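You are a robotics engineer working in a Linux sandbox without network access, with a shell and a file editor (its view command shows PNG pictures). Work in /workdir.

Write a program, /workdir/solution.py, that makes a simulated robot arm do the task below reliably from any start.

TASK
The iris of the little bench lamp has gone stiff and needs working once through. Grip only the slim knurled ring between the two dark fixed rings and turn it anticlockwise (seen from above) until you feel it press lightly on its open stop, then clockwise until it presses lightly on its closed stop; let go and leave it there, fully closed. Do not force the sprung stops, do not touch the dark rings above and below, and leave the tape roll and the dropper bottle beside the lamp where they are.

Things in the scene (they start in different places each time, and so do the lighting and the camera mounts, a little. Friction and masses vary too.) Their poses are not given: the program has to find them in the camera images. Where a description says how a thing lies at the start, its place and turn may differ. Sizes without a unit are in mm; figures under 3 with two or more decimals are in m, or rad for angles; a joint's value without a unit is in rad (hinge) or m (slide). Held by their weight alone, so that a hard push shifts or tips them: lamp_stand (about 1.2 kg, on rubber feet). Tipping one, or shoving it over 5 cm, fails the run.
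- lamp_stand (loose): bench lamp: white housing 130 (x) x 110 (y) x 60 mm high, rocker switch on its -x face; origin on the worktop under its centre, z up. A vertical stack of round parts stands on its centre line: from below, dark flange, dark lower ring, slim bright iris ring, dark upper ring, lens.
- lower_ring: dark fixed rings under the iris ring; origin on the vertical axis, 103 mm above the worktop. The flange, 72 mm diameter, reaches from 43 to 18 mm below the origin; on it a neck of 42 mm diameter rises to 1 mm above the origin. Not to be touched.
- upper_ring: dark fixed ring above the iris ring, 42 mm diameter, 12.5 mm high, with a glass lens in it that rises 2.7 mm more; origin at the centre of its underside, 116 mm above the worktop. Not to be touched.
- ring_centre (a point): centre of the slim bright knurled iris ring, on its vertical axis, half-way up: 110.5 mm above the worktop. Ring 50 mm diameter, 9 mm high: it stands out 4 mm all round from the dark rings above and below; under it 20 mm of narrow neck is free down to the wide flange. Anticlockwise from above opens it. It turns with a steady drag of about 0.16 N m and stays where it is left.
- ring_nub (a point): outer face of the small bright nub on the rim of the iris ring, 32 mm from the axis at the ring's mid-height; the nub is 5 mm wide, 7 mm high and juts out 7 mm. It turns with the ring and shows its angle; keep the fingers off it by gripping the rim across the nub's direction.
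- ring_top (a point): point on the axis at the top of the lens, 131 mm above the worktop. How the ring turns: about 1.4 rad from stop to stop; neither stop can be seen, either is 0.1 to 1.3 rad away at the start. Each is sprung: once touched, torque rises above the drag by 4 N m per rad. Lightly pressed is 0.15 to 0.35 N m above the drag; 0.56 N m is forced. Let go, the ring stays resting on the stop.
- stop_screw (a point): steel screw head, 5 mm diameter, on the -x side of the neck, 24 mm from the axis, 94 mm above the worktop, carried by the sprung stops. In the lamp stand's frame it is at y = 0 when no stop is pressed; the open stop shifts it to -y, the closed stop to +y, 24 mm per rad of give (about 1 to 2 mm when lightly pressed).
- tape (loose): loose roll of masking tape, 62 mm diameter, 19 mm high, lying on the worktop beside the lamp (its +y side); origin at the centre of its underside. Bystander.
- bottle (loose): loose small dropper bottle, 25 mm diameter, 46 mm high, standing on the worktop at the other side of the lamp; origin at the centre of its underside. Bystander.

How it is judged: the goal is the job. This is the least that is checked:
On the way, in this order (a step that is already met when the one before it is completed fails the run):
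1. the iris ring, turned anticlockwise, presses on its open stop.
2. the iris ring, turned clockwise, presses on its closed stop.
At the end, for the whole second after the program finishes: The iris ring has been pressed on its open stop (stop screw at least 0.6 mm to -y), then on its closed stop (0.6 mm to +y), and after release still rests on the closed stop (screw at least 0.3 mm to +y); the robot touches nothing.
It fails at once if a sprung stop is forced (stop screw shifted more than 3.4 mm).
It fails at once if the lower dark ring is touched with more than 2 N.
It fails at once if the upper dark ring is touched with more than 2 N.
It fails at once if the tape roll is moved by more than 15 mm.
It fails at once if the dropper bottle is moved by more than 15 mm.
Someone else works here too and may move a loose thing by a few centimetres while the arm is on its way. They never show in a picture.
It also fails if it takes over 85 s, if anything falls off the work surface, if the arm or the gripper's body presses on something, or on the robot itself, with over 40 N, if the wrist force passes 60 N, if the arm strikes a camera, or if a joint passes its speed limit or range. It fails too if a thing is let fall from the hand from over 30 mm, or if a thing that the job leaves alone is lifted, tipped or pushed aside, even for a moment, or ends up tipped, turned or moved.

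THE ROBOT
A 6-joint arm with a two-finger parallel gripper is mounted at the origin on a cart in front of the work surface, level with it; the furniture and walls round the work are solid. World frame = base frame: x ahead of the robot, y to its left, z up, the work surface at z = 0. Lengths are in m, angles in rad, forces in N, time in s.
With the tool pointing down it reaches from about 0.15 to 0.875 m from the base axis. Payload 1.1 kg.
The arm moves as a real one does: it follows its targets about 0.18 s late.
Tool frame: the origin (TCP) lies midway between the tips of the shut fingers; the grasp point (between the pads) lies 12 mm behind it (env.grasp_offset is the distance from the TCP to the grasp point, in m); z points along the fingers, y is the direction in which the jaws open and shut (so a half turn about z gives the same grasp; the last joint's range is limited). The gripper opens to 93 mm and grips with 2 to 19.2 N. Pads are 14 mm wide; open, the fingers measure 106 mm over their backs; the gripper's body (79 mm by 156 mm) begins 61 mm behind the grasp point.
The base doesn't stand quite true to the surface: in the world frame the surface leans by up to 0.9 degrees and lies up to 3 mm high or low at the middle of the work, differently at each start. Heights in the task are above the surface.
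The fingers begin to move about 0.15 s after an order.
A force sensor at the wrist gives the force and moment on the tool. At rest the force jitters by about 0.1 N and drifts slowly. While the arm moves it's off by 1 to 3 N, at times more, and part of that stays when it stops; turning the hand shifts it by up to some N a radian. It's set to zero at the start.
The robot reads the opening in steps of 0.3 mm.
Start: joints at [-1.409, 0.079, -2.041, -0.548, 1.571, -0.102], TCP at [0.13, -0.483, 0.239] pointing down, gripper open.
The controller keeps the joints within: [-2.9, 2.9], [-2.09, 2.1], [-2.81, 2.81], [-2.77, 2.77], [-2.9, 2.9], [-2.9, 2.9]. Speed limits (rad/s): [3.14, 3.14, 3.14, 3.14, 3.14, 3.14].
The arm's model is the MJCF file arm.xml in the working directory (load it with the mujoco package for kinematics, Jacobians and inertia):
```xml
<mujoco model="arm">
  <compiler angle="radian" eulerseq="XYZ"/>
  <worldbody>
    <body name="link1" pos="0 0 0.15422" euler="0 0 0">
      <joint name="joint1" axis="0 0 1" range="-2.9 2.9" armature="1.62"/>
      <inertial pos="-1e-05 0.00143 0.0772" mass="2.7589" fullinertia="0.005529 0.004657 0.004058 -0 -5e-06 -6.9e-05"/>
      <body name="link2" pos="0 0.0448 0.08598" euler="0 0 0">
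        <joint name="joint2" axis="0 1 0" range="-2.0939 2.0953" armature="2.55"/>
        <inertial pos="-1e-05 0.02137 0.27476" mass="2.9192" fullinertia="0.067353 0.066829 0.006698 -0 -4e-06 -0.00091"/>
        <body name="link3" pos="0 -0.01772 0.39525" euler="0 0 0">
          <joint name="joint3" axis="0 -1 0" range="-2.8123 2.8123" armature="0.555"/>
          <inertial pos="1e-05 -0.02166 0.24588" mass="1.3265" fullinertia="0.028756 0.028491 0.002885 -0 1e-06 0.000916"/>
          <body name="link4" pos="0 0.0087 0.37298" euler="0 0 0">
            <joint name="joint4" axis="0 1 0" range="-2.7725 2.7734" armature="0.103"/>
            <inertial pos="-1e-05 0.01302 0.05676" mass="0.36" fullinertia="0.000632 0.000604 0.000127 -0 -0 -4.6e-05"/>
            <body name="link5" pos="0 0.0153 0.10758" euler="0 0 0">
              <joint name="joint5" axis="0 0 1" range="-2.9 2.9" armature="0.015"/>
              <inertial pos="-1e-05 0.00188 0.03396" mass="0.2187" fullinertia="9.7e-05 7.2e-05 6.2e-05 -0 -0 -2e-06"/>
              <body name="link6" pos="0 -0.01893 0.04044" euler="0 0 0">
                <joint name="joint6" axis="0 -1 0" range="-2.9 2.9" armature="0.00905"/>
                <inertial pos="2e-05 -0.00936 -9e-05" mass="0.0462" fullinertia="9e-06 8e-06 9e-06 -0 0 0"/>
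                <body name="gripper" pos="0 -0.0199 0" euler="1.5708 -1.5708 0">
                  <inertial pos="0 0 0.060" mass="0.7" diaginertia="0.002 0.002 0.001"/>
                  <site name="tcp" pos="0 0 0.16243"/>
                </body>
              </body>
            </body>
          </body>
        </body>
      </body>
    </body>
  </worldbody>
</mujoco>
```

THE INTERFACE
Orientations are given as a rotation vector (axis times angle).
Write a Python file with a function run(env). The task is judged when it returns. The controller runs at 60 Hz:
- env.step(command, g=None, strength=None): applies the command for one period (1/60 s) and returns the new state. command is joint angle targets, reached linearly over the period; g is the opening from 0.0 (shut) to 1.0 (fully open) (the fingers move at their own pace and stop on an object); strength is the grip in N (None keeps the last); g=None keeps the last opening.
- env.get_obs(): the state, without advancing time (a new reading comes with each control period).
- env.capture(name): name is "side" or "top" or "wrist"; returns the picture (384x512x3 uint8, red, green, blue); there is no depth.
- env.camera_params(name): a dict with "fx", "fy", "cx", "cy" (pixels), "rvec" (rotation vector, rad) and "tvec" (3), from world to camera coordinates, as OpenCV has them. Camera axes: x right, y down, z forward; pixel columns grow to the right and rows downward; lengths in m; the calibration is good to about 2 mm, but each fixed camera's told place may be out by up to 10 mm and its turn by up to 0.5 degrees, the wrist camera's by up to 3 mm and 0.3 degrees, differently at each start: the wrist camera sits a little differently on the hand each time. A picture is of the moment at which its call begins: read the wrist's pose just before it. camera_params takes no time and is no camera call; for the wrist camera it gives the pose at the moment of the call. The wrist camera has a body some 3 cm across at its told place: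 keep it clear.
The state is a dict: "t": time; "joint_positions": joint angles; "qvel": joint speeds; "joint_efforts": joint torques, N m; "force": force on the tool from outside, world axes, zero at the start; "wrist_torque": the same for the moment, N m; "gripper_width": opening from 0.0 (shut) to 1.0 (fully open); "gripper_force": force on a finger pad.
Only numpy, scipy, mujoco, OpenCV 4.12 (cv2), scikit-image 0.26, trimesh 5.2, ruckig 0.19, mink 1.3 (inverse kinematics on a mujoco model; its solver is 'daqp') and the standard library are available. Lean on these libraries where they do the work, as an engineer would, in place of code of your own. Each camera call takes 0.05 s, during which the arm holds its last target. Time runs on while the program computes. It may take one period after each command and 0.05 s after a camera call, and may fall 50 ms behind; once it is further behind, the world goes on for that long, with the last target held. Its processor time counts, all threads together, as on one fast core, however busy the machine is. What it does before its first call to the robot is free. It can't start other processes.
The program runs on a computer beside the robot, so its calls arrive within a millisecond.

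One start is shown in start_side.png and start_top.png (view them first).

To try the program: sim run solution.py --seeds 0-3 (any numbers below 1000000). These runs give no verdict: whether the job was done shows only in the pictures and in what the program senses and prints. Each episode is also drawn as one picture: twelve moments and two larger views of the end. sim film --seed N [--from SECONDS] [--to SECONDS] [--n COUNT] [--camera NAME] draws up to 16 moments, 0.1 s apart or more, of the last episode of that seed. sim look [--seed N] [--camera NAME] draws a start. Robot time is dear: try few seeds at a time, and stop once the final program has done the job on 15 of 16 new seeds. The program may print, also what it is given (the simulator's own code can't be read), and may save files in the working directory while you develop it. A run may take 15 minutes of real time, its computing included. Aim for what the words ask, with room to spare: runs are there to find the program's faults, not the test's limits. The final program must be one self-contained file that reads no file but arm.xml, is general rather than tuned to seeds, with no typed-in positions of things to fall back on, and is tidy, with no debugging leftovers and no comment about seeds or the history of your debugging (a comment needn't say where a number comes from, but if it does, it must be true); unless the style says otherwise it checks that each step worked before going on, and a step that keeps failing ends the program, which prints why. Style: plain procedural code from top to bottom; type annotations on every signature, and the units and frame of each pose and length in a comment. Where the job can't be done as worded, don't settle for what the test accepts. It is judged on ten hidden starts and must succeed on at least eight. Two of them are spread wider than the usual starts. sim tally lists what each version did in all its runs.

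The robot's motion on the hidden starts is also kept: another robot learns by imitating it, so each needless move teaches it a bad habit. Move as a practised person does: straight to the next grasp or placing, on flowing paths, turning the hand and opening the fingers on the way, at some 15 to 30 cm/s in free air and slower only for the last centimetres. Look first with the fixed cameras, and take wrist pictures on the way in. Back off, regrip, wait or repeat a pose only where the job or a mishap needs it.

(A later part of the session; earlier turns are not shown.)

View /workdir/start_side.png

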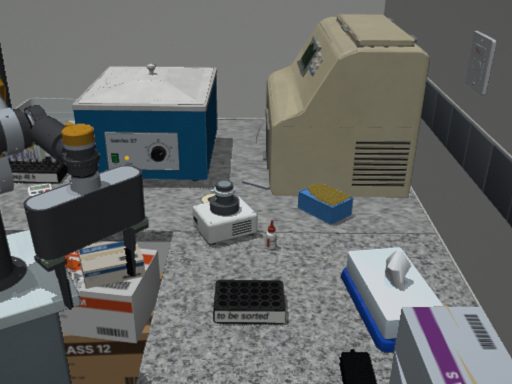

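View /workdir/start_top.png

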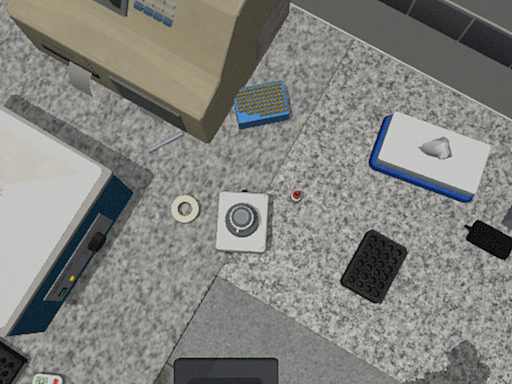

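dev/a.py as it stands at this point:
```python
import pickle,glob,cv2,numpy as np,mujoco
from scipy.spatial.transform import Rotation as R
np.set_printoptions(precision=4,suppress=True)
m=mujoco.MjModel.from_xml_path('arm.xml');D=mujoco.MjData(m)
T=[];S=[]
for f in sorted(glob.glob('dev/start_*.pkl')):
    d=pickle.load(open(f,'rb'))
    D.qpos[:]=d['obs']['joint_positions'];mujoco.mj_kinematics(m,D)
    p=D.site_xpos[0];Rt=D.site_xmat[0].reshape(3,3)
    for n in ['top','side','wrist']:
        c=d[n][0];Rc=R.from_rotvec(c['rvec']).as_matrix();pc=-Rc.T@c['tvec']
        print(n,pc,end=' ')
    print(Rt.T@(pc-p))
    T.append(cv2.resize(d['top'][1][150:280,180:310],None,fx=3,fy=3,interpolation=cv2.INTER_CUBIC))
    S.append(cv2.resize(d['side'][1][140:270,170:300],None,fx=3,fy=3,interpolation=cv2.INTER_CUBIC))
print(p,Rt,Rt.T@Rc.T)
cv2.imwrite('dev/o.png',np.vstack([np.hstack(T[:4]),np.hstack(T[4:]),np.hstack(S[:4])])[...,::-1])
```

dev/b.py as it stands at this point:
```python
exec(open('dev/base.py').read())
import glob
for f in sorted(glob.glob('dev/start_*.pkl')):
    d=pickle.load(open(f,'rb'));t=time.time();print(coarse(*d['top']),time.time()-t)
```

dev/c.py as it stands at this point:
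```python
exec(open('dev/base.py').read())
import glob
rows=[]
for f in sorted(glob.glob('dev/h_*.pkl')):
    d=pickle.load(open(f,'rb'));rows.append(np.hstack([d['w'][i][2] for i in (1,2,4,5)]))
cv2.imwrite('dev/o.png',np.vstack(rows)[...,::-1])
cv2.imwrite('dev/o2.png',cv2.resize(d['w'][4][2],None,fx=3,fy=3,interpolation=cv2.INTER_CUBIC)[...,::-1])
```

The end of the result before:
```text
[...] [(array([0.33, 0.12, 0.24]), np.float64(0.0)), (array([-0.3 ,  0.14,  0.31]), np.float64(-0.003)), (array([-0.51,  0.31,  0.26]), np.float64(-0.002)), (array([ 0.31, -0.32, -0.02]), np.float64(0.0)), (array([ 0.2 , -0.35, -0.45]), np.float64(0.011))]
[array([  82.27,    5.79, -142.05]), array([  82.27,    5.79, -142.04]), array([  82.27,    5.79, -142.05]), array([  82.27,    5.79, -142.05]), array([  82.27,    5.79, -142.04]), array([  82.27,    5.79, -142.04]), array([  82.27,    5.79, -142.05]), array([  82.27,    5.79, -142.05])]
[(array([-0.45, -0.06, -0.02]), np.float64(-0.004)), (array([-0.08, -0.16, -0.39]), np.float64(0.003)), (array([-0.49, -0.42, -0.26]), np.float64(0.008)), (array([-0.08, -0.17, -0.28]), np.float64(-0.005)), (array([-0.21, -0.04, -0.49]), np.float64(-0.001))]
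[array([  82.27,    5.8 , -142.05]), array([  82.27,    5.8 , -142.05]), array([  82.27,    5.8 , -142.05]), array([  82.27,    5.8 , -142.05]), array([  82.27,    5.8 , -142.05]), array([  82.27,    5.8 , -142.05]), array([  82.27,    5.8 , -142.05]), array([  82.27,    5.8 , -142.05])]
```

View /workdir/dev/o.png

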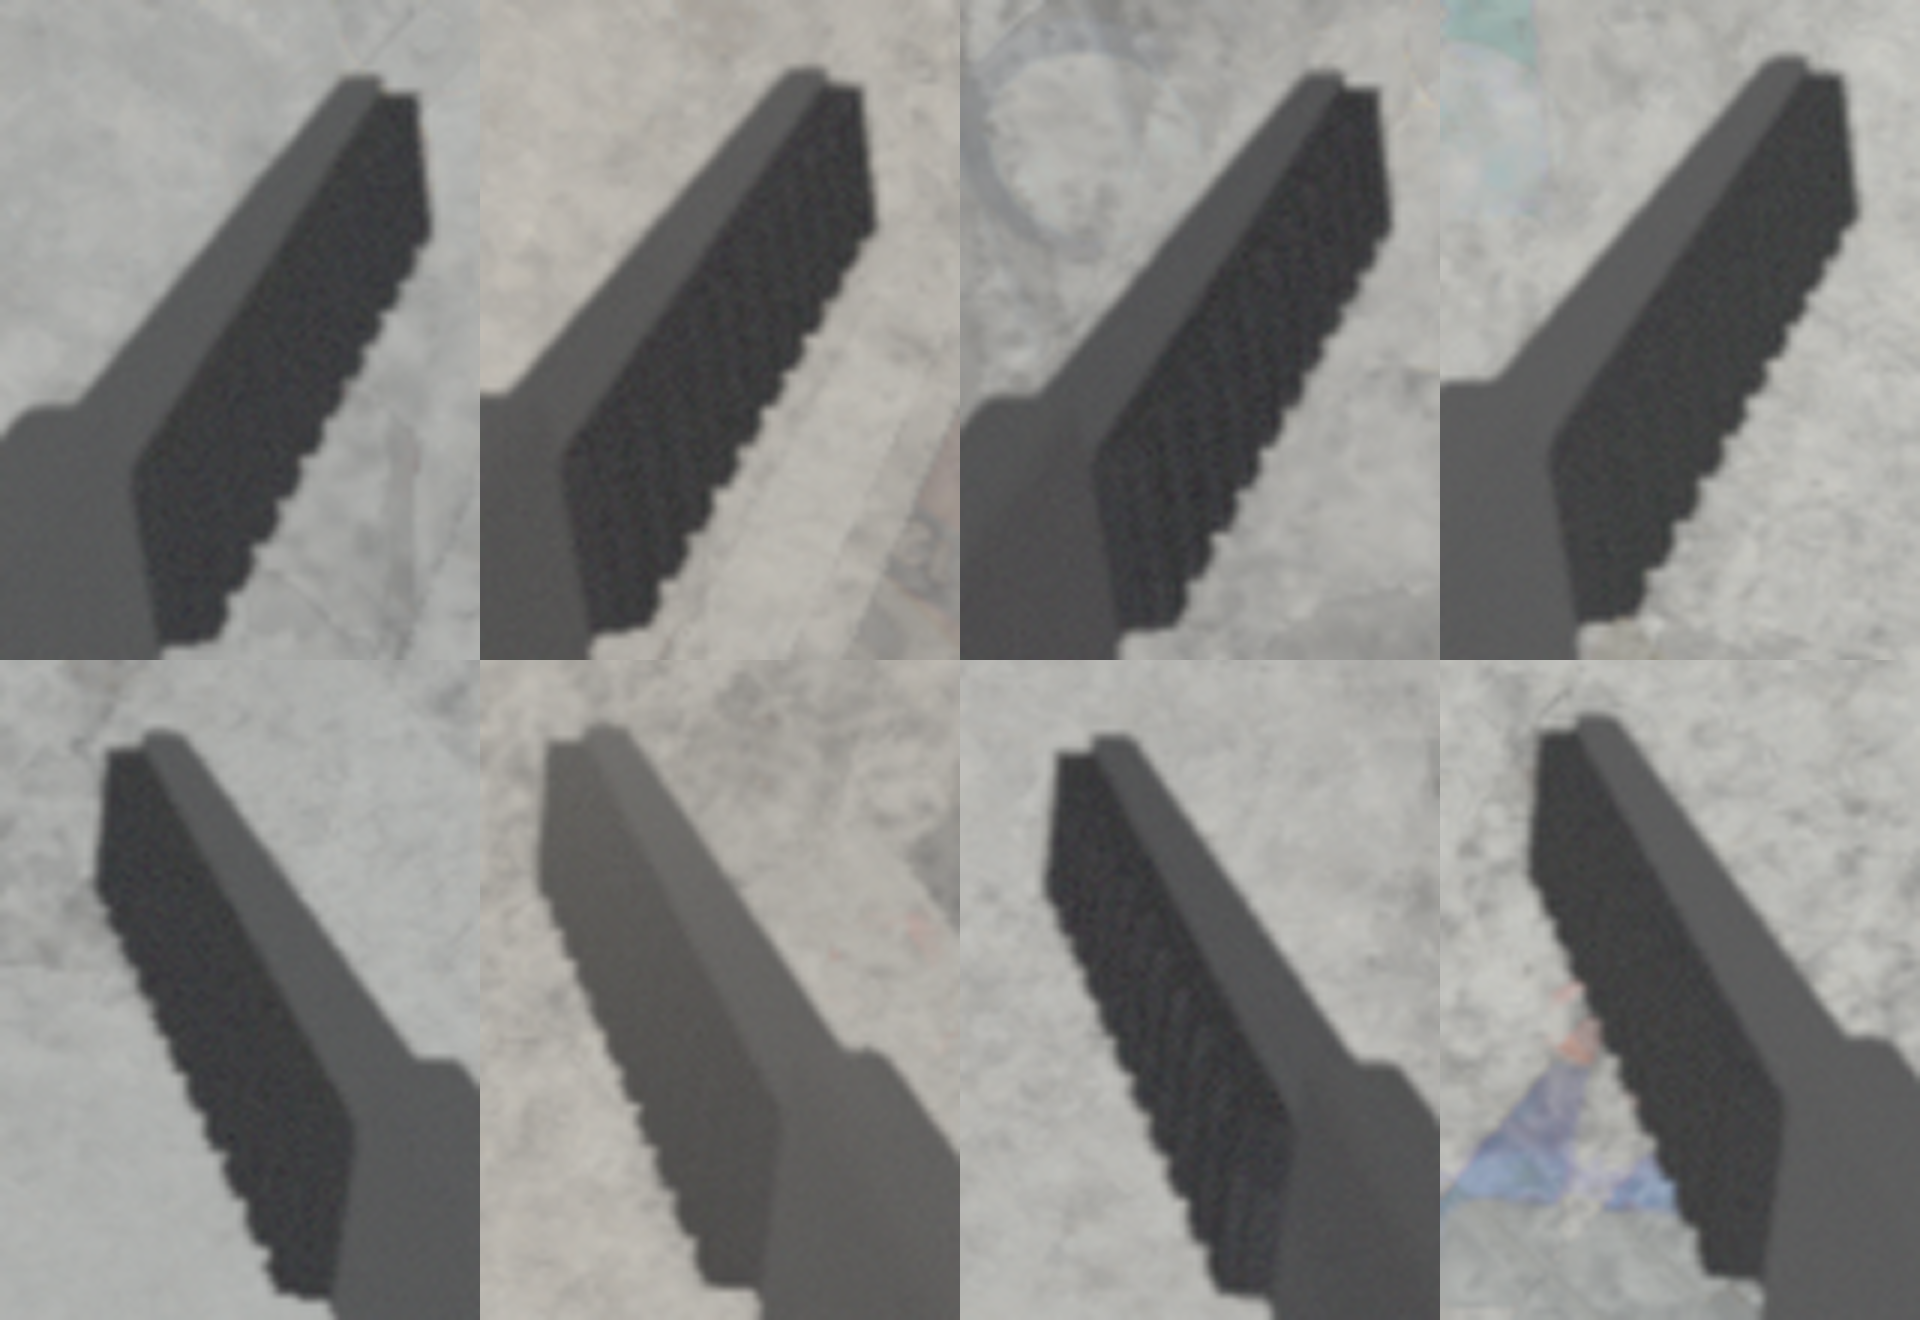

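```bash
cd /workdir; cat > dev/d.py <<'E'
exec(open('dev/base.py').read())
import glob
np.set_printoptions(precision=2,suppress=True,linewidth=170)
X=np.load('dev/X.npy')
# pad tip near corner, pad tip far corner, far edge point, back edge start, back edge end
Lp=[[(416,94),(431,235),(228,603),(340,82),(77,403)],[(862,87),(877,228),(664,590),(785,76),(514,394)],[(1379,88),(1392,228),(1192,584),(1305,78),(1044,396)],[(1842,74),(1858,215),(1650,575),(1767,63),(1500,380)]]
Rp=[[(107,749),(96,885),(268,1255),(186,737),(415,1057)],[(548,742),(538,880),(696,1245),(626,731),(843,1049)],[(1058,752),(1046,888),(1212,1255),(1136,741),(1359,1060)],[(1540,732),(1529,870),(1700,1238),(1618,721),(1845,1036)]]
for i,f in enumerate(sorted(glob.glob('dev/h_*.pkl'))):
    d=pickle.load(open(f,'rb'));o,c,im=d['w'][3];p,Rt=fk(o['joint_positions']);Rc=R.from_rotvec(c['rvec']).as_matrix();x=X[i]
    oc=Rt.T@(-Rc.T@c['tvec']-p)*1e3+x[3:6];Rm=Rt.T@Rc.T@R.from_rotvec(x[6:9]*.01745).as_matrix().T
    for P,u0,v0,sg in((Lp,75,0,-1),(Rp,325,660,1)):
        out=[]
        for k,(a,b) in enumerate(P[i]):
            u=u0+(a-480*i+.5)/6-.5;v=235+(b-v0+.5)/6-.5
            n=np.array([u-c['cx'],v-c['cy']])/c['fx']/1.0077;n/=1-.0196*n@n
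            r=Rm@np.r_[n,1]
            out.append(oc+r*(-oc[2]/r[2] if k in(0,1,3) else (sg*46.5-oc[1])/r[1] if k==2 else (-35-oc[2])/r[2]))
        print(*out,round(o['gripper_width'],4))
Q=np.array([l[0] for l in d['log']]);A=np.array([l[1]['joint_positions'] for l in d['log']])
for k in range(316,402,3): print(round(d['log'][k][1]['t'],3),Q[k,5].round(4),A[k,5].round(4),(fk(A[k])[0]-fk(Q[k])[0])*1e3,d['log'][k][1]['force'],d['log'][k][1]['wrist_torque']*1e3,d['log'][k][1]['joint_efforts'][5].round(3))
E
python dev/d.py
```

View /workdir/pics/film_12_2.png

```text
[  4.95 -47.17   0.  ] [ -7.85 -47.21   0.  ] [ -5.81 -46.5  -43.38] [  5.99 -53.07   0.  ] [  2.17 -58.31 -35.  ] 0.9988
[ 5.54 46.99  0.  ] [-6.81 47.17  0.  ] [ -5.07  46.5  -43.5 ] [ 6.59 53.16  0.  ] [  2.72  57.8  -35.  ] 0.9988
[  5.16 -46.95   0.  ] [ -7.63 -47.06   0.  ] [ -5.91 -46.5  -42.69] [  6.1  -52.95   0.  ] [  2.39 -58.06 -35.  ] 0.9988
[ 5.8 46.7  0. ] [-6.69 46.9   0.  ] [ -5.3   46.5  -42.73] [ 6.77 52.8   0.  ] [  3.01  57.31 -35.  ] 0.9988
[  5.8  -46.57   0.  ] [ -6.92 -46.7    0.  ] [ -5.87 -46.5  -41.44] [  6.61 -52.36   0.  ] [  2.87 -57.37 -35.  ] 0.9988
[ 6.3  46.62  0.  ] [-6.04 46.77  0.  ] [ -4.74  46.5  -42.59] [ 7.32 52.7   0.  ] [  3.69  57.26 -35.  ] 0.9988
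[  4.89 -47.27   0.  ] [ -7.82 -47.25   0.  ] [ -5.77 -46.5  -43.15] [  5.82 -53.09   0.  ] [  2.03 -58.22 -35.  ] 0.9988
[ 5.31 47.04  0.  ] [-7.13 47.22  0.  ] [ -5.09  46.5  -43.92] [ 6.27 53.12  0.  ] [  2.62  57.71 -35.  ] 0.9988
5.533 -0.4001 -0.4001 [ 0.13 -0.07  0.6 ] [-0.1  -0.01 -0.24] [ 3.14 -9.6  -2.72] -0.106
5.583 -0.4001 -0.4001 [ 0.13 -0.07  0.54] [-0.13 -0.11 -0.25] [10.18 -3.25  3.44] -0.087
5.683 -0.4001 -0.4001 [ 0.09 -0.06  0.37] [-0.19 -0.15 -0.23] [ 7.74 -8.96  1.85] -0.084
5.733 -0.4036 -0.4001 [ 0.07 -0.05  0.3 ] [-0.17 -0.19  0.06] [ 9.28 -1.76 -3.58] -0.082
5.783 -0.4173 -0.4007 [ 0.06 -0.04  0.23] [ 0.03 -0.27 -0.23] [11.9  -8.31 -9.98] -0.099
5.833 -0.4462 -0.4041 [ 0.04 -0.04  0.18] [ 0.04 -0.27 -0.28] [  8.99  -2.44 -10.71] -0.115
5.883 -0.4931 -0.4134 [ 0.03 -0.03  0.13] [-0.54  0.48 -0.45] [11.43 -2.07 -9.05] -0.115
5.933 -0.5585 -0.4321 [ 0.03 -0.03  0.1 ] [-0.21  0.42 -0.08] [10.4   4.42 -8.38] -0.159
5.983 -0.6417 -0.4631 [ 0.02 -0.03  0.09] [-0.54  0.23  0.02] [ 9.83 -5.   -4.96] -0.195
6.033 -0.7402 -0.5087 [ 0.02 -0.03  0.08] [-0.67 -0.17 -0.1 ] [15.03  3.4  -9.34] -0.183
6.083 -0.8507 -0.5697 [ 0.02 -0.03  0.08] [-0.39 -0.3  -0.91] [10.1  -9.72 -9.09] -0.207
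6.133 -0.9691 -0.6456 [ 0.02 -0.03  0.08] [-0.15 -0.8  -0.24] [ 18.69   2.73 -10.19] -0.188
6.183 -1.0907 -0.7349 [ 0.02 -0.03  0.08] [ 0.12 -0.89 -0.09] [15.15 -2.32 -4.71] -0.201
6.233 -1.2107 -0.835 [ 0.02 -0.03  0.08] [-1.42 -0.23  0.  ] [14.   -2.6  -6.31] -0.197
6.283 -1.3243 -0.9427 [ 0.02 -0.03  0.08] [-0.49  0.4  -0.05] [ 6.59  0.65 -1.01] -0.208
6.333 -1.4272 -1.054 [ 0.02 -0.03  0.09] [-0.89  0.13 -1.17] [14.43 -0.24  0.04] -0.197
6.383 -1.5158 -1.1648 [ 0.02 -0.03  0.09] [-0.11  0.19 -0.56] [16.75  1.53  2.39] -0.179
6.433 -1.5873 -1.271 [ 0.02 -0.03  0.08] [-0.08 -0.34 -0.82] [14.44  5.71  1.25] -0.169
6.483 -1.6404 -1.3688 [ 0.02 -0.03  0.08] [-0.46 -0.39  0.21] [19.65  2.8  20.51] -0.155
6.533 -1.6751 -1.4548 [ 0.02 -0.03  0.08] [-1.15 -0.11 -0.1 ] [18.71  8.74 10.82] -0.126
6.583 -1.6935 -1.5268 [ 0.02 -0.03  0.08] [-0.6   0.11  0.18] [16.6   1.22 16.39] -0.103
6.633 -1.6996 -1.5834 [ 0.02 -0.03  0.08] [ 0.16  0.58 -0.07] [12.98 10.41 12.39] -0.106
6.683 -1.7001 -1.6248 [ 0.02 -0.03  0.08] [-0.74  0.22 -0.27] [14.2   7.14 13.4 ] -0.088
6.733 -1.7001 -1.653 [ 0.02 -0.03  0.08] [-0.15 -0.01 -0.18] [16.46  8.69 10.79] -0.099
6.783 -1.7001 -1.6713 [ 0.02 -0.03  0.08] [-0.08 -0.32 -0.37] [12.84 13.78  2.23] -0.084
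6.833 -1.7001 -1.6827 [ 0.02 -0.03  0.08] [-0.85 -0.24 -0.35] [ 9.09 12.14 12.12] -0.104
6.883 -1.7001 -1.6898 [ 0.02 -0.03  0.08] [-0.51 -0.33 -0.52] [17.35 13.36  0.64] -0.101
6.933 -1.7001 -1.694 [ 0.02 -0.03  0.08] [-0.41 -0.19 -0.23] [24.85 13.72  6.78] -0.102
6.983 -1.7001 -1.6965 [ 0.02 -0.03  0.08] [-0.51 -0.11 -0.32] [20.22 15.78  4.12] -0.091
```

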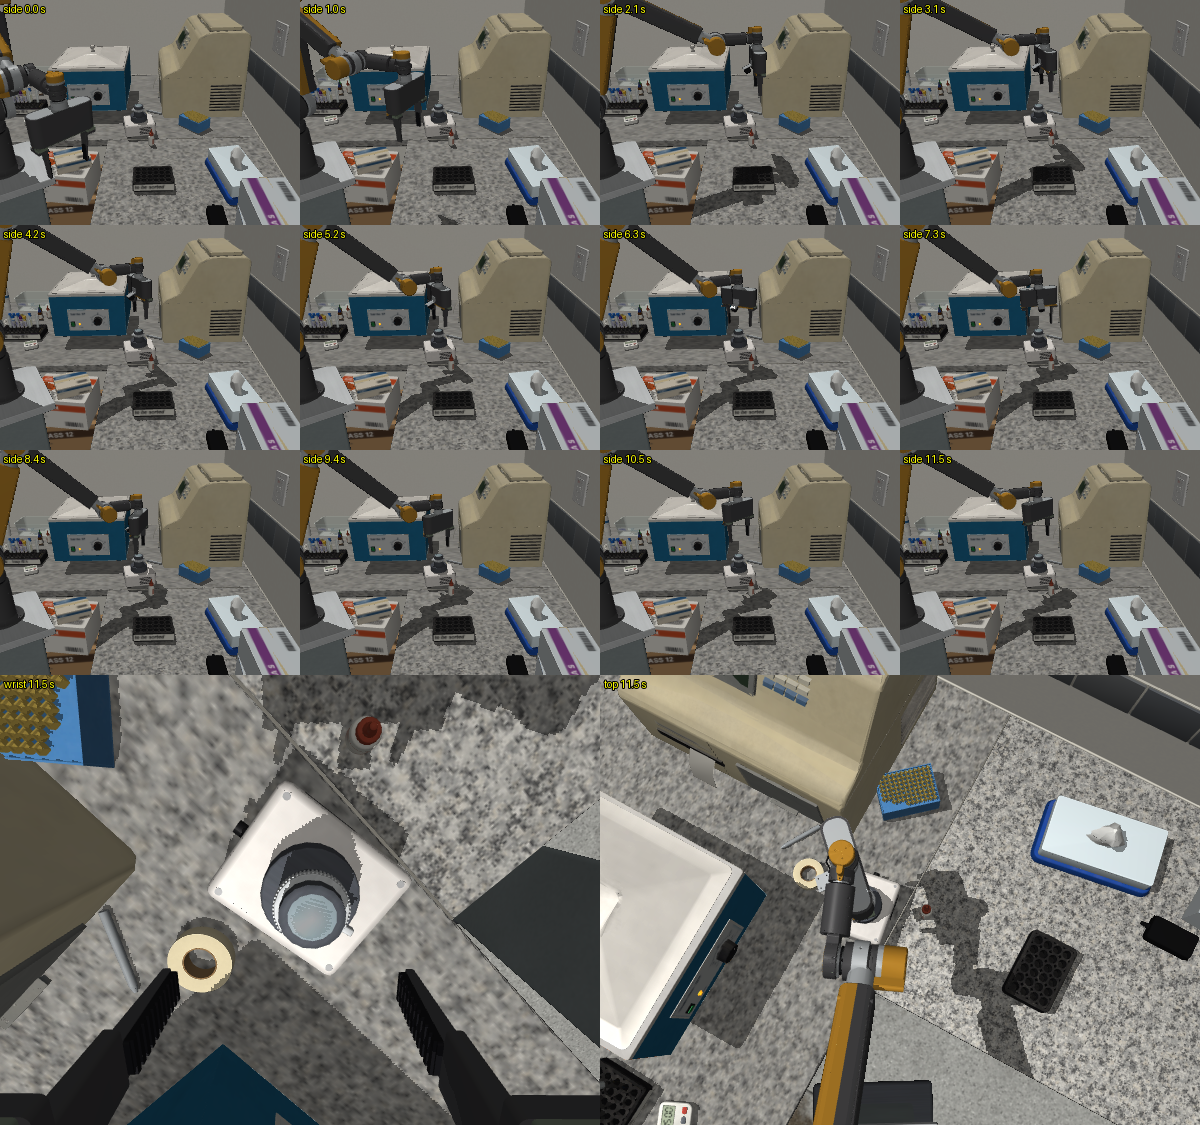

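```bash
cd /workdir; cat > solution.py <<'E'
"""Work the bench lamp's iris once through: lightly onto its open stop, then onto its closed stop.

Units are m, rad, s, N and N m. Frames:
  world  the robot's base: x ahead, y left, z up
  tool   origin at the TCP, z along the fingers, y along the travel of the jaws
  lamp   origin on the worktop under the lamp's axis, axes parallel to the world's
A hand pose is [x, y, z, yaw]: the TCP (m, world) and the heading of the tool's x axis (rad, about
world z), with the fingers pointing straight down.
"""
from typing import Any

import cv2
import mink
import mujoco
import numpy as np
import ruckig
from scipy.optimize import least_squares
from scipy.spatial.transform import Rotation

State = dict[str, Any]   # as env.get_obs() gives it
Camera = dict[str, Any]  # as env.camera_params() gives it

PERIOD = 1 / 60  # s
ATTEMPTS = 3
MODEL = mujoco.MjModel.from_xml_path("arm.xml")
DATA = mujoco.MjData(MODEL)
COMMANDED = mink.Configuration(MODEL)  # the joint targets last sent, rad
TCP_TASK = mink.FrameTask("tcp", "site", position_cost=1.0, orientation_cost=1.0)

# The lamp: m, lamp frame.
RING_DIAMETER = 0.050
FLANGE_HEIGHT = 0.075
FLANGE_PROBE_RADIUS = 0.031   # a circle that lies on the dark flange
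HOUSING_PROBE_RADIUS = 0.046  # a circle that lies on the white housing
NUB_RADII = (0.028, 0.0295, 0.031)
NUB_HEIGHT = 0.113
# Round edges: radius as pictured (m), height (m), half of the arc that faces the camera (rad),
# number of points, and +1 if the edge is brighter outside or -1 if it is brighter inside.
LAMP_EDGES = (
    (0.0150, 0.1285, 3.06, 40, -1),  # rim of the lens
    (0.0204, 0.1160, 1.10, 14, +1),  # foot of the upper ring
    (0.0354, 0.0600, 1.20, 24, +1),  # foot of the flange
)

# Straight pieces of the outline of the fully open +y finger, as the wrist camera sees it:
# first point, last point (m, tool frame), number of points.
FINGER_EDGES = (
    ((0.0030, 0.0574, -0.0326), (0.0068, 0.0529, -0.0037), 10),    # back of the finger
    ((0.0063, 0.0484, -0.0013), (0.0063, 0.0472, -0.0013), 4),     # near end of the pad's tip
    ((0.0048, 0.0465, -0.0013), (-0.0048, 0.0465, -0.0013), 10),   # tip of the pad
)

# Heights of the TCP: m, lamp frame.
GRIP_HEIGHT = 0.1005  # pads across the ring, tips above the stop screw
CLEAR_HEIGHT = 0.155  # tips above the lens
LEAVE_HEIGHT = 0.170

FULL_OPENING = 0.093   # m, between the pads
READY_OPENING = 0.070  # m, between the pads
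TOUCH_GRIP = 4.0       # N
FIRM_GRIP = 19.2       # N

TRAVEL_SPEED = 0.28    # m/s
TURN_SPEED = 0.32      # rad/s
TURN_ROOM = 1.5        # rad that the last joint keeps free on either side of the grip
NOMINAL_DRAG = 0.16    # N m
STOP_STIFFNESS = 4.0   # N m per rad
LIGHT_PRESS = 0.24     # N m above the drag
PRESS_RANGE = (0.15, 0.35)  # N m above the drag


# ---------------------------------------------------------------- arm

def tool_frame(joints: np.ndarray) -> tuple[np.ndarray, np.ndarray]:
    """The TCP (m, world) and the tool-to-world rotation matrix at these joint angles (rad)."""
    DATA.qpos[:] = joints
    mujoco.mj_kinematics(MODEL, DATA)
    return DATA.site("tcp").xpos.copy(), DATA.site("tcp").xmat.reshape(3, 3).copy()


def hand_pose(joints: np.ndarray) -> np.ndarray:
    """The hand pose (m and rad, world) at these joint angles (rad)."""
    tcp, axes = tool_frame(joints)
    return np.append(tcp, np.arctan2(axes[1, 0], axes[0, 0]))


def command(env: Any, pose: np.ndarray, opening: float, grip: float | None = None) -> State:
    """Send a hand pose (m and rad, world), an opening (m) and a grip (N) for one period."""
    down = mink.SO3.from_rpy_radians(np.pi, 0.0, pose[3])
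    TCP_TASK.set_target(mink.SE3.from_rotation_and_translation(down, pose[:3]))
    for _ in range(2):
        COMMANDED.integrate_inplace(mink.solve_ik(COMMANDED, [TCP_TASK], PERIOD, "daqp"), PERIOD)
    if np.linalg.norm(TCP_TASK.compute_error(COMMANDED)) > 0.002:
        raise RuntimeError(f"the hand pose {pose.round(3)} is out of reach")
    return env.step(COMMANDED.q, opening / FULL_OPENING, grip)


def start_motion(position: np.ndarray, speed: np.ndarray, ramp: float) -> ruckig.InputParameter:
    """A motion at rest at `position` (m or rad, world) that takes about `ramp` s to reach `speed`."""
    motion = ruckig.InputParameter(len(position))
    motion.current_position = position.tolist()
    motion.max_velocity = speed.tolist()
    motion.max_acceleration = (speed / ramp).tolist()
    motion.max_jerk = (3 * speed / ramp**2).tolist()
    motion.synchronization = ruckig.Synchronization.Phase
    return motion


def advance(motion: ruckig.InputParameter, target: np.ndarray) -> np.ndarray:
    """Take a motion one period on towards `target`; return its new position (m or rad, world)."""
    motion.target_position = target.tolist()
    output = ruckig.OutputParameter(len(target))
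    ruckig.Ruckig(len(target), PERIOD).update(motion, output)
    output.pass_to_input(motion)
    return np.array(output.new_position)


# ---------------------------------------------------------------- vision

def take_picture(env: Any, name: str) -> tuple[Camera, np.ndarray]:
    """The camera's parameters at this moment and its grey picture."""
    camera = env.camera_params(name)
    return camera, cv2.cvtColor(env.capture(name).astype(np.float32), cv2.COLOR_RGB2GRAY)


def camera_frame(camera: Camera) -> tuple[np.ndarray, np.ndarray]:
    """The camera's place (m, world) and its camera-to-world rotation matrix."""
    axes = cv2.Rodrigues(np.asarray(camera["rvec"], float))[0].T
    return -axes @ camera["tvec"], axes


def project(camera: Camera, points: np.ndarray) -> np.ndarray:
    """Pixels (column, row) of an array of points (m, world)."""
    place, axes = camera_frame(camera)
    seen = (points - place) @ axes  # m, camera frame
    return seen[..., :2] / seen[..., 2:] * (camera["fx"], camera["fy"]) + (camera["cx"], camera["cy"])


def sample(picture: np.ndarray, pixels: np.ndarray) -> np.ndarray:
    """The picture's values at a 2-D array of pixels (column, row)."""
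    return cv2.remap(picture, pixels.astype(np.float32), None, cv2.INTER_LINEAR,
                     borderMode=cv2.BORDER_REPLICATE)


def shade(picture: np.ndarray) -> np.ndarray:
    """Log brightness, in which an edge has much the same contrast in light and in shadow."""
    return np.log(picture + 10)


def circle(radius: float, height: float, angles: np.ndarray) -> np.ndarray:
    """Points (m, lamp frame) round the lamp's axis at these angles (rad)."""
    return np.stack([radius * np.cos(angles), radius * np.sin(angles), np.full_like(angles, height)], -1)


def edge_normals(camera: Camera, points: np.ndarray, tangents: np.ndarray) -> np.ndarray:
    """Unit normals in the picture, to the right of an outline's tangents at its points (m, world)."""
    along = project(camera, points + 1e-3 * tangents) - project(camera, points)
    return along[:, ::-1] * (-1, 1) / np.linalg.norm(along, axis=1, keepdims=True)


def find_edges(picture: np.ndarray, pixels: np.ndarray, normals: np.ndarray, reach: float) -> np.ndarray:
    """Slide each pixel along its normal, by up to `reach` pixels, to the steepest rise in brightness."""
    smooth = cv2.GaussianBlur(picture, (0, 0), 0.7)
    offsets = np.arange(-reach, reach, 0.1)
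    probes = pixels[:, None] + offsets[:, None] * normals[:, None]
    rise = sample(smooth, probes + 0.7 * normals[:, None]) - sample(smooth, probes - 0.7 * normals[:, None])
    rise = cv2.GaussianBlur(rise, (31, 1), 5)
    return pixels + offsets[rise.argmax(axis=1), None] * normals


def remount(camera: Camera, error: np.ndarray) -> Camera:
    """The camera corrected by a mounting error: [shift (m), rotation vector (rad)], camera frame."""
    turn = Rotation.from_rotvec(error[3:])
    return {**camera, "rvec": (turn * Rotation.from_rotvec(camera["rvec"])).as_rotvec(),
            "tvec": turn.apply(camera["tvec"]) + error[:3]}


def measure_mount(camera: Camera, picture: np.ndarray, joints: np.ndarray) -> np.ndarray | None:
    """The wrist camera's mounting error (see `remount`) from the open fingers; None if they are unclear."""
    points, tangents = [], []
    for side in (1, -1):
        for first, last, count in FINGER_EDGES:
            piece = np.linspace(first, last, count) * (1, side, 1)  # m, tool frame
            points.append(piece)
            tangents.append(side * np.gradient(piece, axis=0))
    tcp, axes = tool_frame(joints)
    outline = tcp + np.vstack(points) @ axes.T  # m, world
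    normals = edge_normals(camera, outline, np.vstack(tangents) @ axes.T)
    spread = np.repeat([0.002, 0.003], 3)  # m, rad

    def misfit(error: np.ndarray, edges: np.ndarray) -> np.ndarray:
        across = ((project(remount(camera, error), outline) - edges) * normals).sum(axis=1)
        return np.append(across, 0.4 * error / spread)

    error = np.zeros(6)
    for reach in (10.0, 2.5):
        edges = find_edges(shade(picture) if reach > 5 else picture,
                           project(remount(camera, error), outline), normals, reach)
        fit = least_squares(misfit, error, args=(edges,), x_scale=spread, loss="soft_l1",
                            f_scale=0.4, ftol=1e-3, max_nfev=15)
        error = fit.x
    return error if np.percentile(np.abs(fit.fun), 80) < 0.6 else None


def spot_lamp(camera: Camera, picture: np.ndarray) -> np.ndarray:
    """The lamp's rough origin (m, world) in the top picture: a dark circle with white all round it."""
    place, axes = camera_frame(camera)
    scale = camera["fx"] / (place[2] - FLANGE_HEIGHT)  # pixels per m
    smooth = cv2.GaussianBlur(shade(picture), (0, 0), 0.8)
    rises = []
    for spoke in scale * circle(1.0, 0.0, np.arange(16) * np.pi / 8)[:, :2]:
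        housing, flange = (np.roll(smooth, np.rint(radius * spoke).astype(int), (0, 1))
                           for radius in (HOUSING_PROBE_RADIUS, FLANGE_PROBE_RADIUS))
        rises.append(housing - flange)
    column, row = cv2.minMaxLoc(np.mean(rises, axis=0) - np.std(rises, axis=0))[3]
    ray = axes @ ((column - camera["cx"]) / camera["fx"], (row - camera["cy"]) / camera["fy"], 1.0)
    return np.append(place[:2] + ray[:2] * (FLANGE_HEIGHT - place[2]) / ray[2], 0.0)


def lamp_outline(camera: Camera, lamp: np.ndarray) -> tuple[np.ndarray, np.ndarray]:
    """Visible edge points (m, lamp frame) of a lamp at `lamp` (m, world), and their dark-to-bright normals."""
    sight = camera_frame(camera)[0] - lamp  # m, world
    points, tangents = [], []
    for radius, height, half_arc, count, bright_side in LAMP_EDGES:
        angles = np.arctan2(sight[1], sight[0]) + np.linspace(-half_arc, half_arc, count)
        points.append(circle(radius, height, angles))
        tangents.append(circle(bright_side, 0.0, angles + np.pi / 2))
    outline = np.vstack(points)
    return outline, edge_normals(camera, lamp + outline, np.vstack(tangents))


def locate_lamp(camera: Camera, picture: np.ndarray, guess: np.ndarray) -> np.ndarray | None:
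    """The lamp's origin (m, world), sought within 7 cm of `guess` (m, world); None if it is not seen."""
    outline, normals = lamp_outline(camera, guess)
    places = guess + np.mgrid[-0.07:0.07:57j, -0.07:0.07:57j, 0:1].reshape(3, -1).T  # m, world
    reach = 0.003 * camera["fx"] / np.linalg.norm(camera_frame(camera)[0] - guess)  # pixels
    pixels, step = project(camera, places[:, None] + outline[::2]), reach * normals[::2]
    shades = shade(picture)
    contrast = np.clip(sample(shades, pixels + step) - sample(shades, pixels - step), -0.4, 0.4).mean(axis=1)
    if contrast.max() < 0.22:
        return None
    spread = np.array([0.003, 0.003, 0.003, 0.008, 0.008])  # m, m, m, rad, rad

    def pictured(stance: np.ndarray, points: np.ndarray) -> np.ndarray:
        return project(camera, stance[:3] + Rotation.from_rotvec([*stance[3:], 0.0]).apply(points))

    def misfit(stance: np.ndarray, points: np.ndarray, edges: np.ndarray, across: np.ndarray) -> np.ndarray:
        return np.append(((pictured(stance, points) - edges) * across).sum(axis=1), 0.4 * (stance / spread)[2:])

    stance = np.append(places[contrast.argmax()], (0.0, 0.0))  # origin (m) and lean about x and y (rad), world
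    for _ in range(2):
        outline, normals = lamp_outline(camera, stance[:3])
        edges = find_edges(picture, pictured(stance, outline), normals, 1.3 * reach)
        fit = least_squares(misfit, stance, args=(outline, edges, normals), x_scale=spread,
                            loss="soft_l1", f_scale=0.4, ftol=1e-3, max_nfev=12)
        stance = fit.x
    return stance[:3] if np.percentile(np.abs(fit.fun), 75) < 0.7 and abs(stance[2]) < 0.010 else None


def locate_nub(camera: Camera, picture: np.ndarray, lamp: np.ndarray) -> float | None:
    """The nub's direction (rad, about world z) from a lamp at `lamp` (m, world); None if it is not seen."""
    angles = np.radians(np.arange(0.0, 360.0, 2.0))
    points = lamp + np.array([circle(radius, NUB_HEIGHT, angles) for radius in NUB_RADII])  # m, world
    profile = sample(shade(picture), project(camera, points))
    peak = (profile - np.maximum(np.roll(profile, 8, axis=1), np.roll(profile, -8, axis=1))).mean(axis=0)
    return float(angles[peak.argmax()]) if peak.max() > 0.08 else None


# ---------------------------------------------------------------- steps of the job

def survey(env: Any) -> tuple[np.ndarray, float]:
    """From the top camera: the lamp's origin (m, world) and the yaw (rad, world) that grips across the nub."""
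    for _ in range(ATTEMPTS):
        camera, picture = take_picture(env, "top")
        lamp = locate_lamp(camera, picture, spot_lamp(camera, picture))
        nub = None if lamp is None else locate_nub(camera, picture, lamp)
        if nub is not None:
            bearing = np.arctan2(lamp[1], lamp[0])  # the yaw that leaves the last joint near mid-range
            twist = (nub - bearing + np.pi / 2) % np.pi - np.pi / 2
            limit = MODEL.jnt_range[-1, 1] - TURN_ROOM
            return lamp, float(bearing + np.clip(twist, -limit, limit))
    raise RuntimeError("the top camera does not show the lamp and its nub")


def approach(env: Any, lamp: np.ndarray, yaw: float) -> np.ndarray:
    """Sweep over the lamp and down round its ring, correcting the aim from wrist pictures on the way.

    `lamp` is the lamp's origin as last seen (m, world) and `yaw` that of the grip (rad, world).
    The fingers must be fully open. Returns the origin as the wrist camera last saw it (m, world).
    """
    pose = hand_pose(COMMANDED.q)
    heading = np.abs(lamp[:2] - pose[:2]) + 1e-6  # m, world
    speed = np.maximum(TRAVEL_SPEED * heading / np.linalg.norm(heading), 0.15)  # m/s along world x and y
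    travel = start_motion(pose[[0, 1, 3]], np.append(speed, 1.2), 0.4)
    descent = start_motion(pose[2:3], np.array([0.15]), 0.3)
    fingers = [take_picture(env, "wrist")[1]]  # averaging these blurs the scene behind the fingers
    state, mount, opening = env.get_obs(), None, FULL_OPENING
    next_look, misses, confirmed = 0.0, 0, False
    deadline = state["t"] + 12.0  # s

    while state["t"] < deadline:
        actual = hand_pose(state["joint_positions"])
        gap = np.linalg.norm(lamp[:2] - actual[:2])  # m, level
        above = actual[2] - lamp[2] - GRIP_HEIGHT    # m
        if confirmed and gap < 0.0008 and abs(above) < 0.002 and abs(actual[3] - yaw) < 0.02:
            return lamp

        if gap < 0.11 and state["t"] >= next_look and (above > 0.008 or not confirmed):
            camera, picture = take_picture(env, "wrist")
            if opening == FULL_OPENING and (mount is None or len(fingers) < 3):
                fingers.append(picture)
                mount = measure_mount(camera, np.mean(fingers, axis=0), state["joint_positions"])
            seen = None if mount is None else locate_lamp(remount(camera, mount), picture, lamp)
            confirmed = seen is not None and len(fingers) >= 3 and np.linalg.norm(seen - lamp) < 0.005
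            lamp, misses = (lamp, misses + 1) if seen is None else (seen, 0)
            if misses > 2 * ATTEMPTS:
                raise RuntimeError("the wrist camera does not show the fingers and the lamp clearly")
            next_look = state["t"] + 0.35

        # The fingers go below the lens only when two pictures in a row agree and the hand is over the lamp.
        off_axis = np.linalg.norm(lamp[:2] - pose[:2])  # m, level
        lined_up = confirmed and off_axis < 0.008
        if lined_up:
            height = lamp[2] + GRIP_HEIGHT  # m, world
            opening = READY_OPENING if above < 0.030 else opening
        else:
            height = lamp[2] + CLEAR_HEIGHT if off_axis < 0.06 else pose[2]
        pose[[0, 1, 3]] = advance(travel, np.append(lamp[:2], yaw))
        pose[2:3] = advance(descent, np.array([height]))
        state = command(env, pose, opening, TOUCH_GRIP)
    raise RuntimeError("the hand did not settle round the ring")


def give_way(force: np.ndarray, slack: float) -> np.ndarray:
    """One period's level step (m, world) that eases the part of a force (N, world) beyond `slack` (N)."""
    size = np.linalg.norm(force[:2])
    speed = np.clip(0.0006 * (size - slack), 0.0, 0.004)  # m/s
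    return force[:2] / max(size, slack) * speed * PERIOD


def grip_ring(env: Any) -> np.ndarray | None:
    """Close gently on the ring, centre on it by feel and squeeze.

    Returns the wrist sensor's zero, [force (N), moment (N m)] in world axes, as read before the
    fingers touch; None if what they close on is not as wide as the ring.
    """
    pose = hand_pose(COMMANDED.q)
    states = [command(env, pose, 0.046, TOUCH_GRIP) for _ in range(10)]
    zero = np.mean([np.append(state["force"], state["wrist_torque"]) for state in states], axis=0)
    grip = TOUCH_GRIP
    for _ in range(round(3.0 / PERIOD)):
        state = command(env, pose, 0.0, grip)
        pose[:2] += give_way(state["force"] - zero[:3], 0.7)
        on_ring = abs(state["gripper_width"] * FULL_OPENING - RING_DIAMETER) < 0.0025
        if on_ring and state["gripper_force"] > 0.85 * FIRM_GRIP:
            return zero
        if on_ring and state["gripper_force"] > 0.5 * TOUCH_GRIP:
            grip = min(grip + 60.0 * PERIOD, FIRM_GRIP)
    return None


def turn_to_stop(env: Any, direction: int, zero: np.ndarray) -> tuple[float, float]:
    """Turn the ring (+1 anticlockwise from above, -1 clockwise) until it presses lightly on its stop.

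    `zero` is the sensor's zero from `grip_ring`. Returns the angle turned (rad) and the press
    (N m above the drag).
    """
    pose, state = hand_pose(COMMANDED.q), env.get_obs()
    start = hand_pose(state["joint_positions"])[3]  # rad, world
    lead = direction * ((pose[3] - start + np.pi) % (2 * np.pi) - np.pi)
    aim, speed = lead, 0.0  # rad from the start, rad/s
    angles, torques = [], []
    for _ in range(round(15.0 / PERIOD)):
        turned = direction * ((hand_pose(state["joint_positions"])[3] - start + np.pi) % (2 * np.pi) - np.pi)
        angles.append(turned)
        torques.append(-direction * (state["wrist_torque"][2] - zero[5]))

        # The drag is read where the ring is surely running free: past the wind-up, short of any stop.
        free = (np.array(angles) > 0.05) & (np.array(angles) < max(0.10, turned - 0.15))
        drag = np.median(np.array(torques)[free]) if free.sum() >= 5 else NOMINAL_DRAG
        press = float(np.mean(torques[-3:]) - drag)
        if np.mean(torques[-8:]) - drag > LIGHT_PRESS - 0.02:
            return turned, press
        if turned > 1.8:
            raise RuntimeError("no stop was felt within the ring's travel")

        # The target never leads the hand by more than the stop may still give, so the lag cannot force it.
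        speed = min(speed + 2.0 * PERIOD, TURN_SPEED)
        aim = min(aim + speed * PERIOD, np.mean(angles[-3:]) + (LIGHT_PRESS - press) / STOP_STIFFNESS)
        pose[3] = start + direction * aim
        pose[:2] += give_way(state["force"] - zero[:3], 1.5)
        state = command(env, pose, 0.0, FIRM_GRIP)
    raise RuntimeError("the ring did not reach its stop in time")


def let_go(env: Any, lamp: np.ndarray, opening: float) -> None:
    """Open the fingers to `opening` (m) and, once they are off the ring, rise clear of `lamp` (m, world)."""
    pose = hand_pose(COMMANDED.q)
    rise = start_motion(pose[2:3], np.array([0.2]), 0.25)
    height = lamp[2:] + LEAVE_HEIGHT  # m, world
    for _ in range(round(4.0 / PERIOD)):
        state = command(env, pose, opening)
        if state["gripper_width"] * FULL_OPENING > RING_DIAMETER + 0.008:
            pose[2:3] = advance(rise, height)
        if hand_pose(state["joint_positions"])[2] > height[0] - 0.003:
            return
    raise RuntimeError("the hand did not come clear of the lamp")


def run(env: Any) -> None:
    """Find the lamp, grip its ring, press the open stop and then the closed stop, and let go."""
    COMMANDED.update(env.get_obs()["joint_positions"])
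    try:
        lamp, yaw = survey(env)
        lamp = approach(env, lamp, yaw)
        zero = grip_ring(env)
        try:
            if zero is None:
                raise RuntimeError("no grip")
            for name, direction in (("open", +1), ("closed", -1)):
                turned, press = turn_to_stop(env, direction, zero)
                print(f"{name} stop pressed with {press:.2f} N m above the drag after {turned:.2f} rad")
        finally:
            let_go(env, lamp, READY_OPENING)
    except RuntimeError as error:
        print(f"stopped: {error}")
E
cat > dev/e.py <<'E'
import sys;sys.path.insert(0,'.')
from solution import *
import pickle,glob,time
np.set_printoptions(precision=2,suppress=True,linewidth=170)
G=lambda im:cv2.cvtColor(im.astype(np.float32),cv2.COLOR_RGB2GRAY)
for f in sorted(glob.glob('dev/start_*.pkl')):
    d=pickle.load(open(f,'rb'));c,im=d['top'];g=G(im);t=time.process_time();L=locate_lamp(c,g,spot_lamp(c,g));print(L*1e3,locate_nub(c,g,L),time.process_time()-t)
    m=measure_mount(d['wrist'][0],G(d['wrist'][1]),d['obs']['joint_positions']);print('   ',None if m is None else m*1e3)
X=np.load('dev/X.npy')
for x,f in zip(X,sorted(glob.glob('dev/h_*.pkl'))):
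    d=pickle.load(open(f,'rb'));c,im=d['top'];g=G(im);L=locate_lamp(c,g,spot_lamp(c,g))
    o,c,_=d['w'][2];t=time.process_time();m=measure_mount(c,np.mean([G(w[2]) for w in d['w'][:3]],0),o['joint_positions']);print('mount',m*1e3,time.process_time()-t)
    for o,c,im in d['w'][1:]:
        t=time.process_time();s=locate_lamp(remount(c,m),G(im),L);print(None if s is None else s*1e3-x[:3],round(time.process_time()-t,3))
E
python dev/e.py
```

```text
[574.25 -26.87   0.05] 2.897246558310587 0.11155618999999994
    [ -2.03  -1.15   0.76 -15.66  17.22   3.48]
[ 628.22 -209.69   -0.82] 3.246312408709453 0.06021315100000013
    [-0.75 -1.5  -1.77 -5.97  6.27 -1.99]
[ 534.43 -126.49    1.14] 3.944444109507185 0.05809692100000019
    [-2.54  0.28 -0.62 -1.6   4.34 -1.82]
[493.79 -61.18   2.55] 2.3387411976724017 0.05757474799999995
    [ 0.75  0.73 -0.96 -1.83  2.22 -2.49]
[ 578.58 -182.12    1.93] 3.3161255787892263 0.05660140299999994
    [ 0.87 -1.08 -2.38 -7.21  2.18 -0.01]
[508.61 -85.16   0.37] 2.897246558310587 0.062190580999999856
    [-0.19 -2.22  1.54 -2.27  2.89 -2.13]
[ 630.11 -194.98   -0.22] 3.246312408709453 0.05772157
    [ 0.21 -3.23 -0.08 -0.88  5.34  1.9 ]
[486.79 -37.13   0.75] 2.897246558310587 0.05187448700000008
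    [-1.81 -0.72 -1.31 -1.88  7.34 -2.58]
mount [ 0.87  0.71 -0.87 -2.02  1.47 -2.8 ] 0.023325923999999887
[ 1.79 -8.74  6.27] 0.03
[0.28 1.29 0.5 ] 0.027
[0.07 0.83 0.52] 0.027
[0.19 0.65 0.17] 0.028
[-0.6  -0.26  0.39] 0.03
[0.5  0.47 0.37] 0.03
[0.82 0.46 0.68] 0.028
mount [-2.45  0.19 -0.54 -2.22  3.81 -1.47] 0.013560809999999979
[0.73 2.83 0.75] 0.017
[0.24 1.13 1.38] 0.018
[0.19 1.07 1.12] 0.019
[0.09 0.8  0.9 ] 0.019
[-0.45 -0.19  0.69] 0.02
[0.51 0.06 0.82] 0.02
[0.71 0.16 1.18] 0.018
mount [-0.06  1.04  0.48 -1.77  5.92  4.14] 0.01463582799999985
[1.16 2.6  2.44] 0.018
[0.25 1.35 2.44] 0.019
[-0.11  0.71  2.02] 0.02
[-0.22  0.55  1.52] 0.021
[-0.61  0.03  1.56] 0.02
[0.66 0.47 1.9 ] 0.019
[0.93 0.43 2.41] 0.02
mount [-0.33 -1.06 -1.74 -2.96  3.9  -1.59] 0.0213135470000001
[2.7  0.95 1.88] 0.03
[0.38 1.1  0.75] 0.029
[0.07 0.56 0.4 ] 0.028
[-0.06  0.35  0.19] 0.029
[0.11 0.09 0.79] 0.028
[ 0.77 -0.02  0.1 ] 0.03
[0.96 0.06 0.49] 0.031
```

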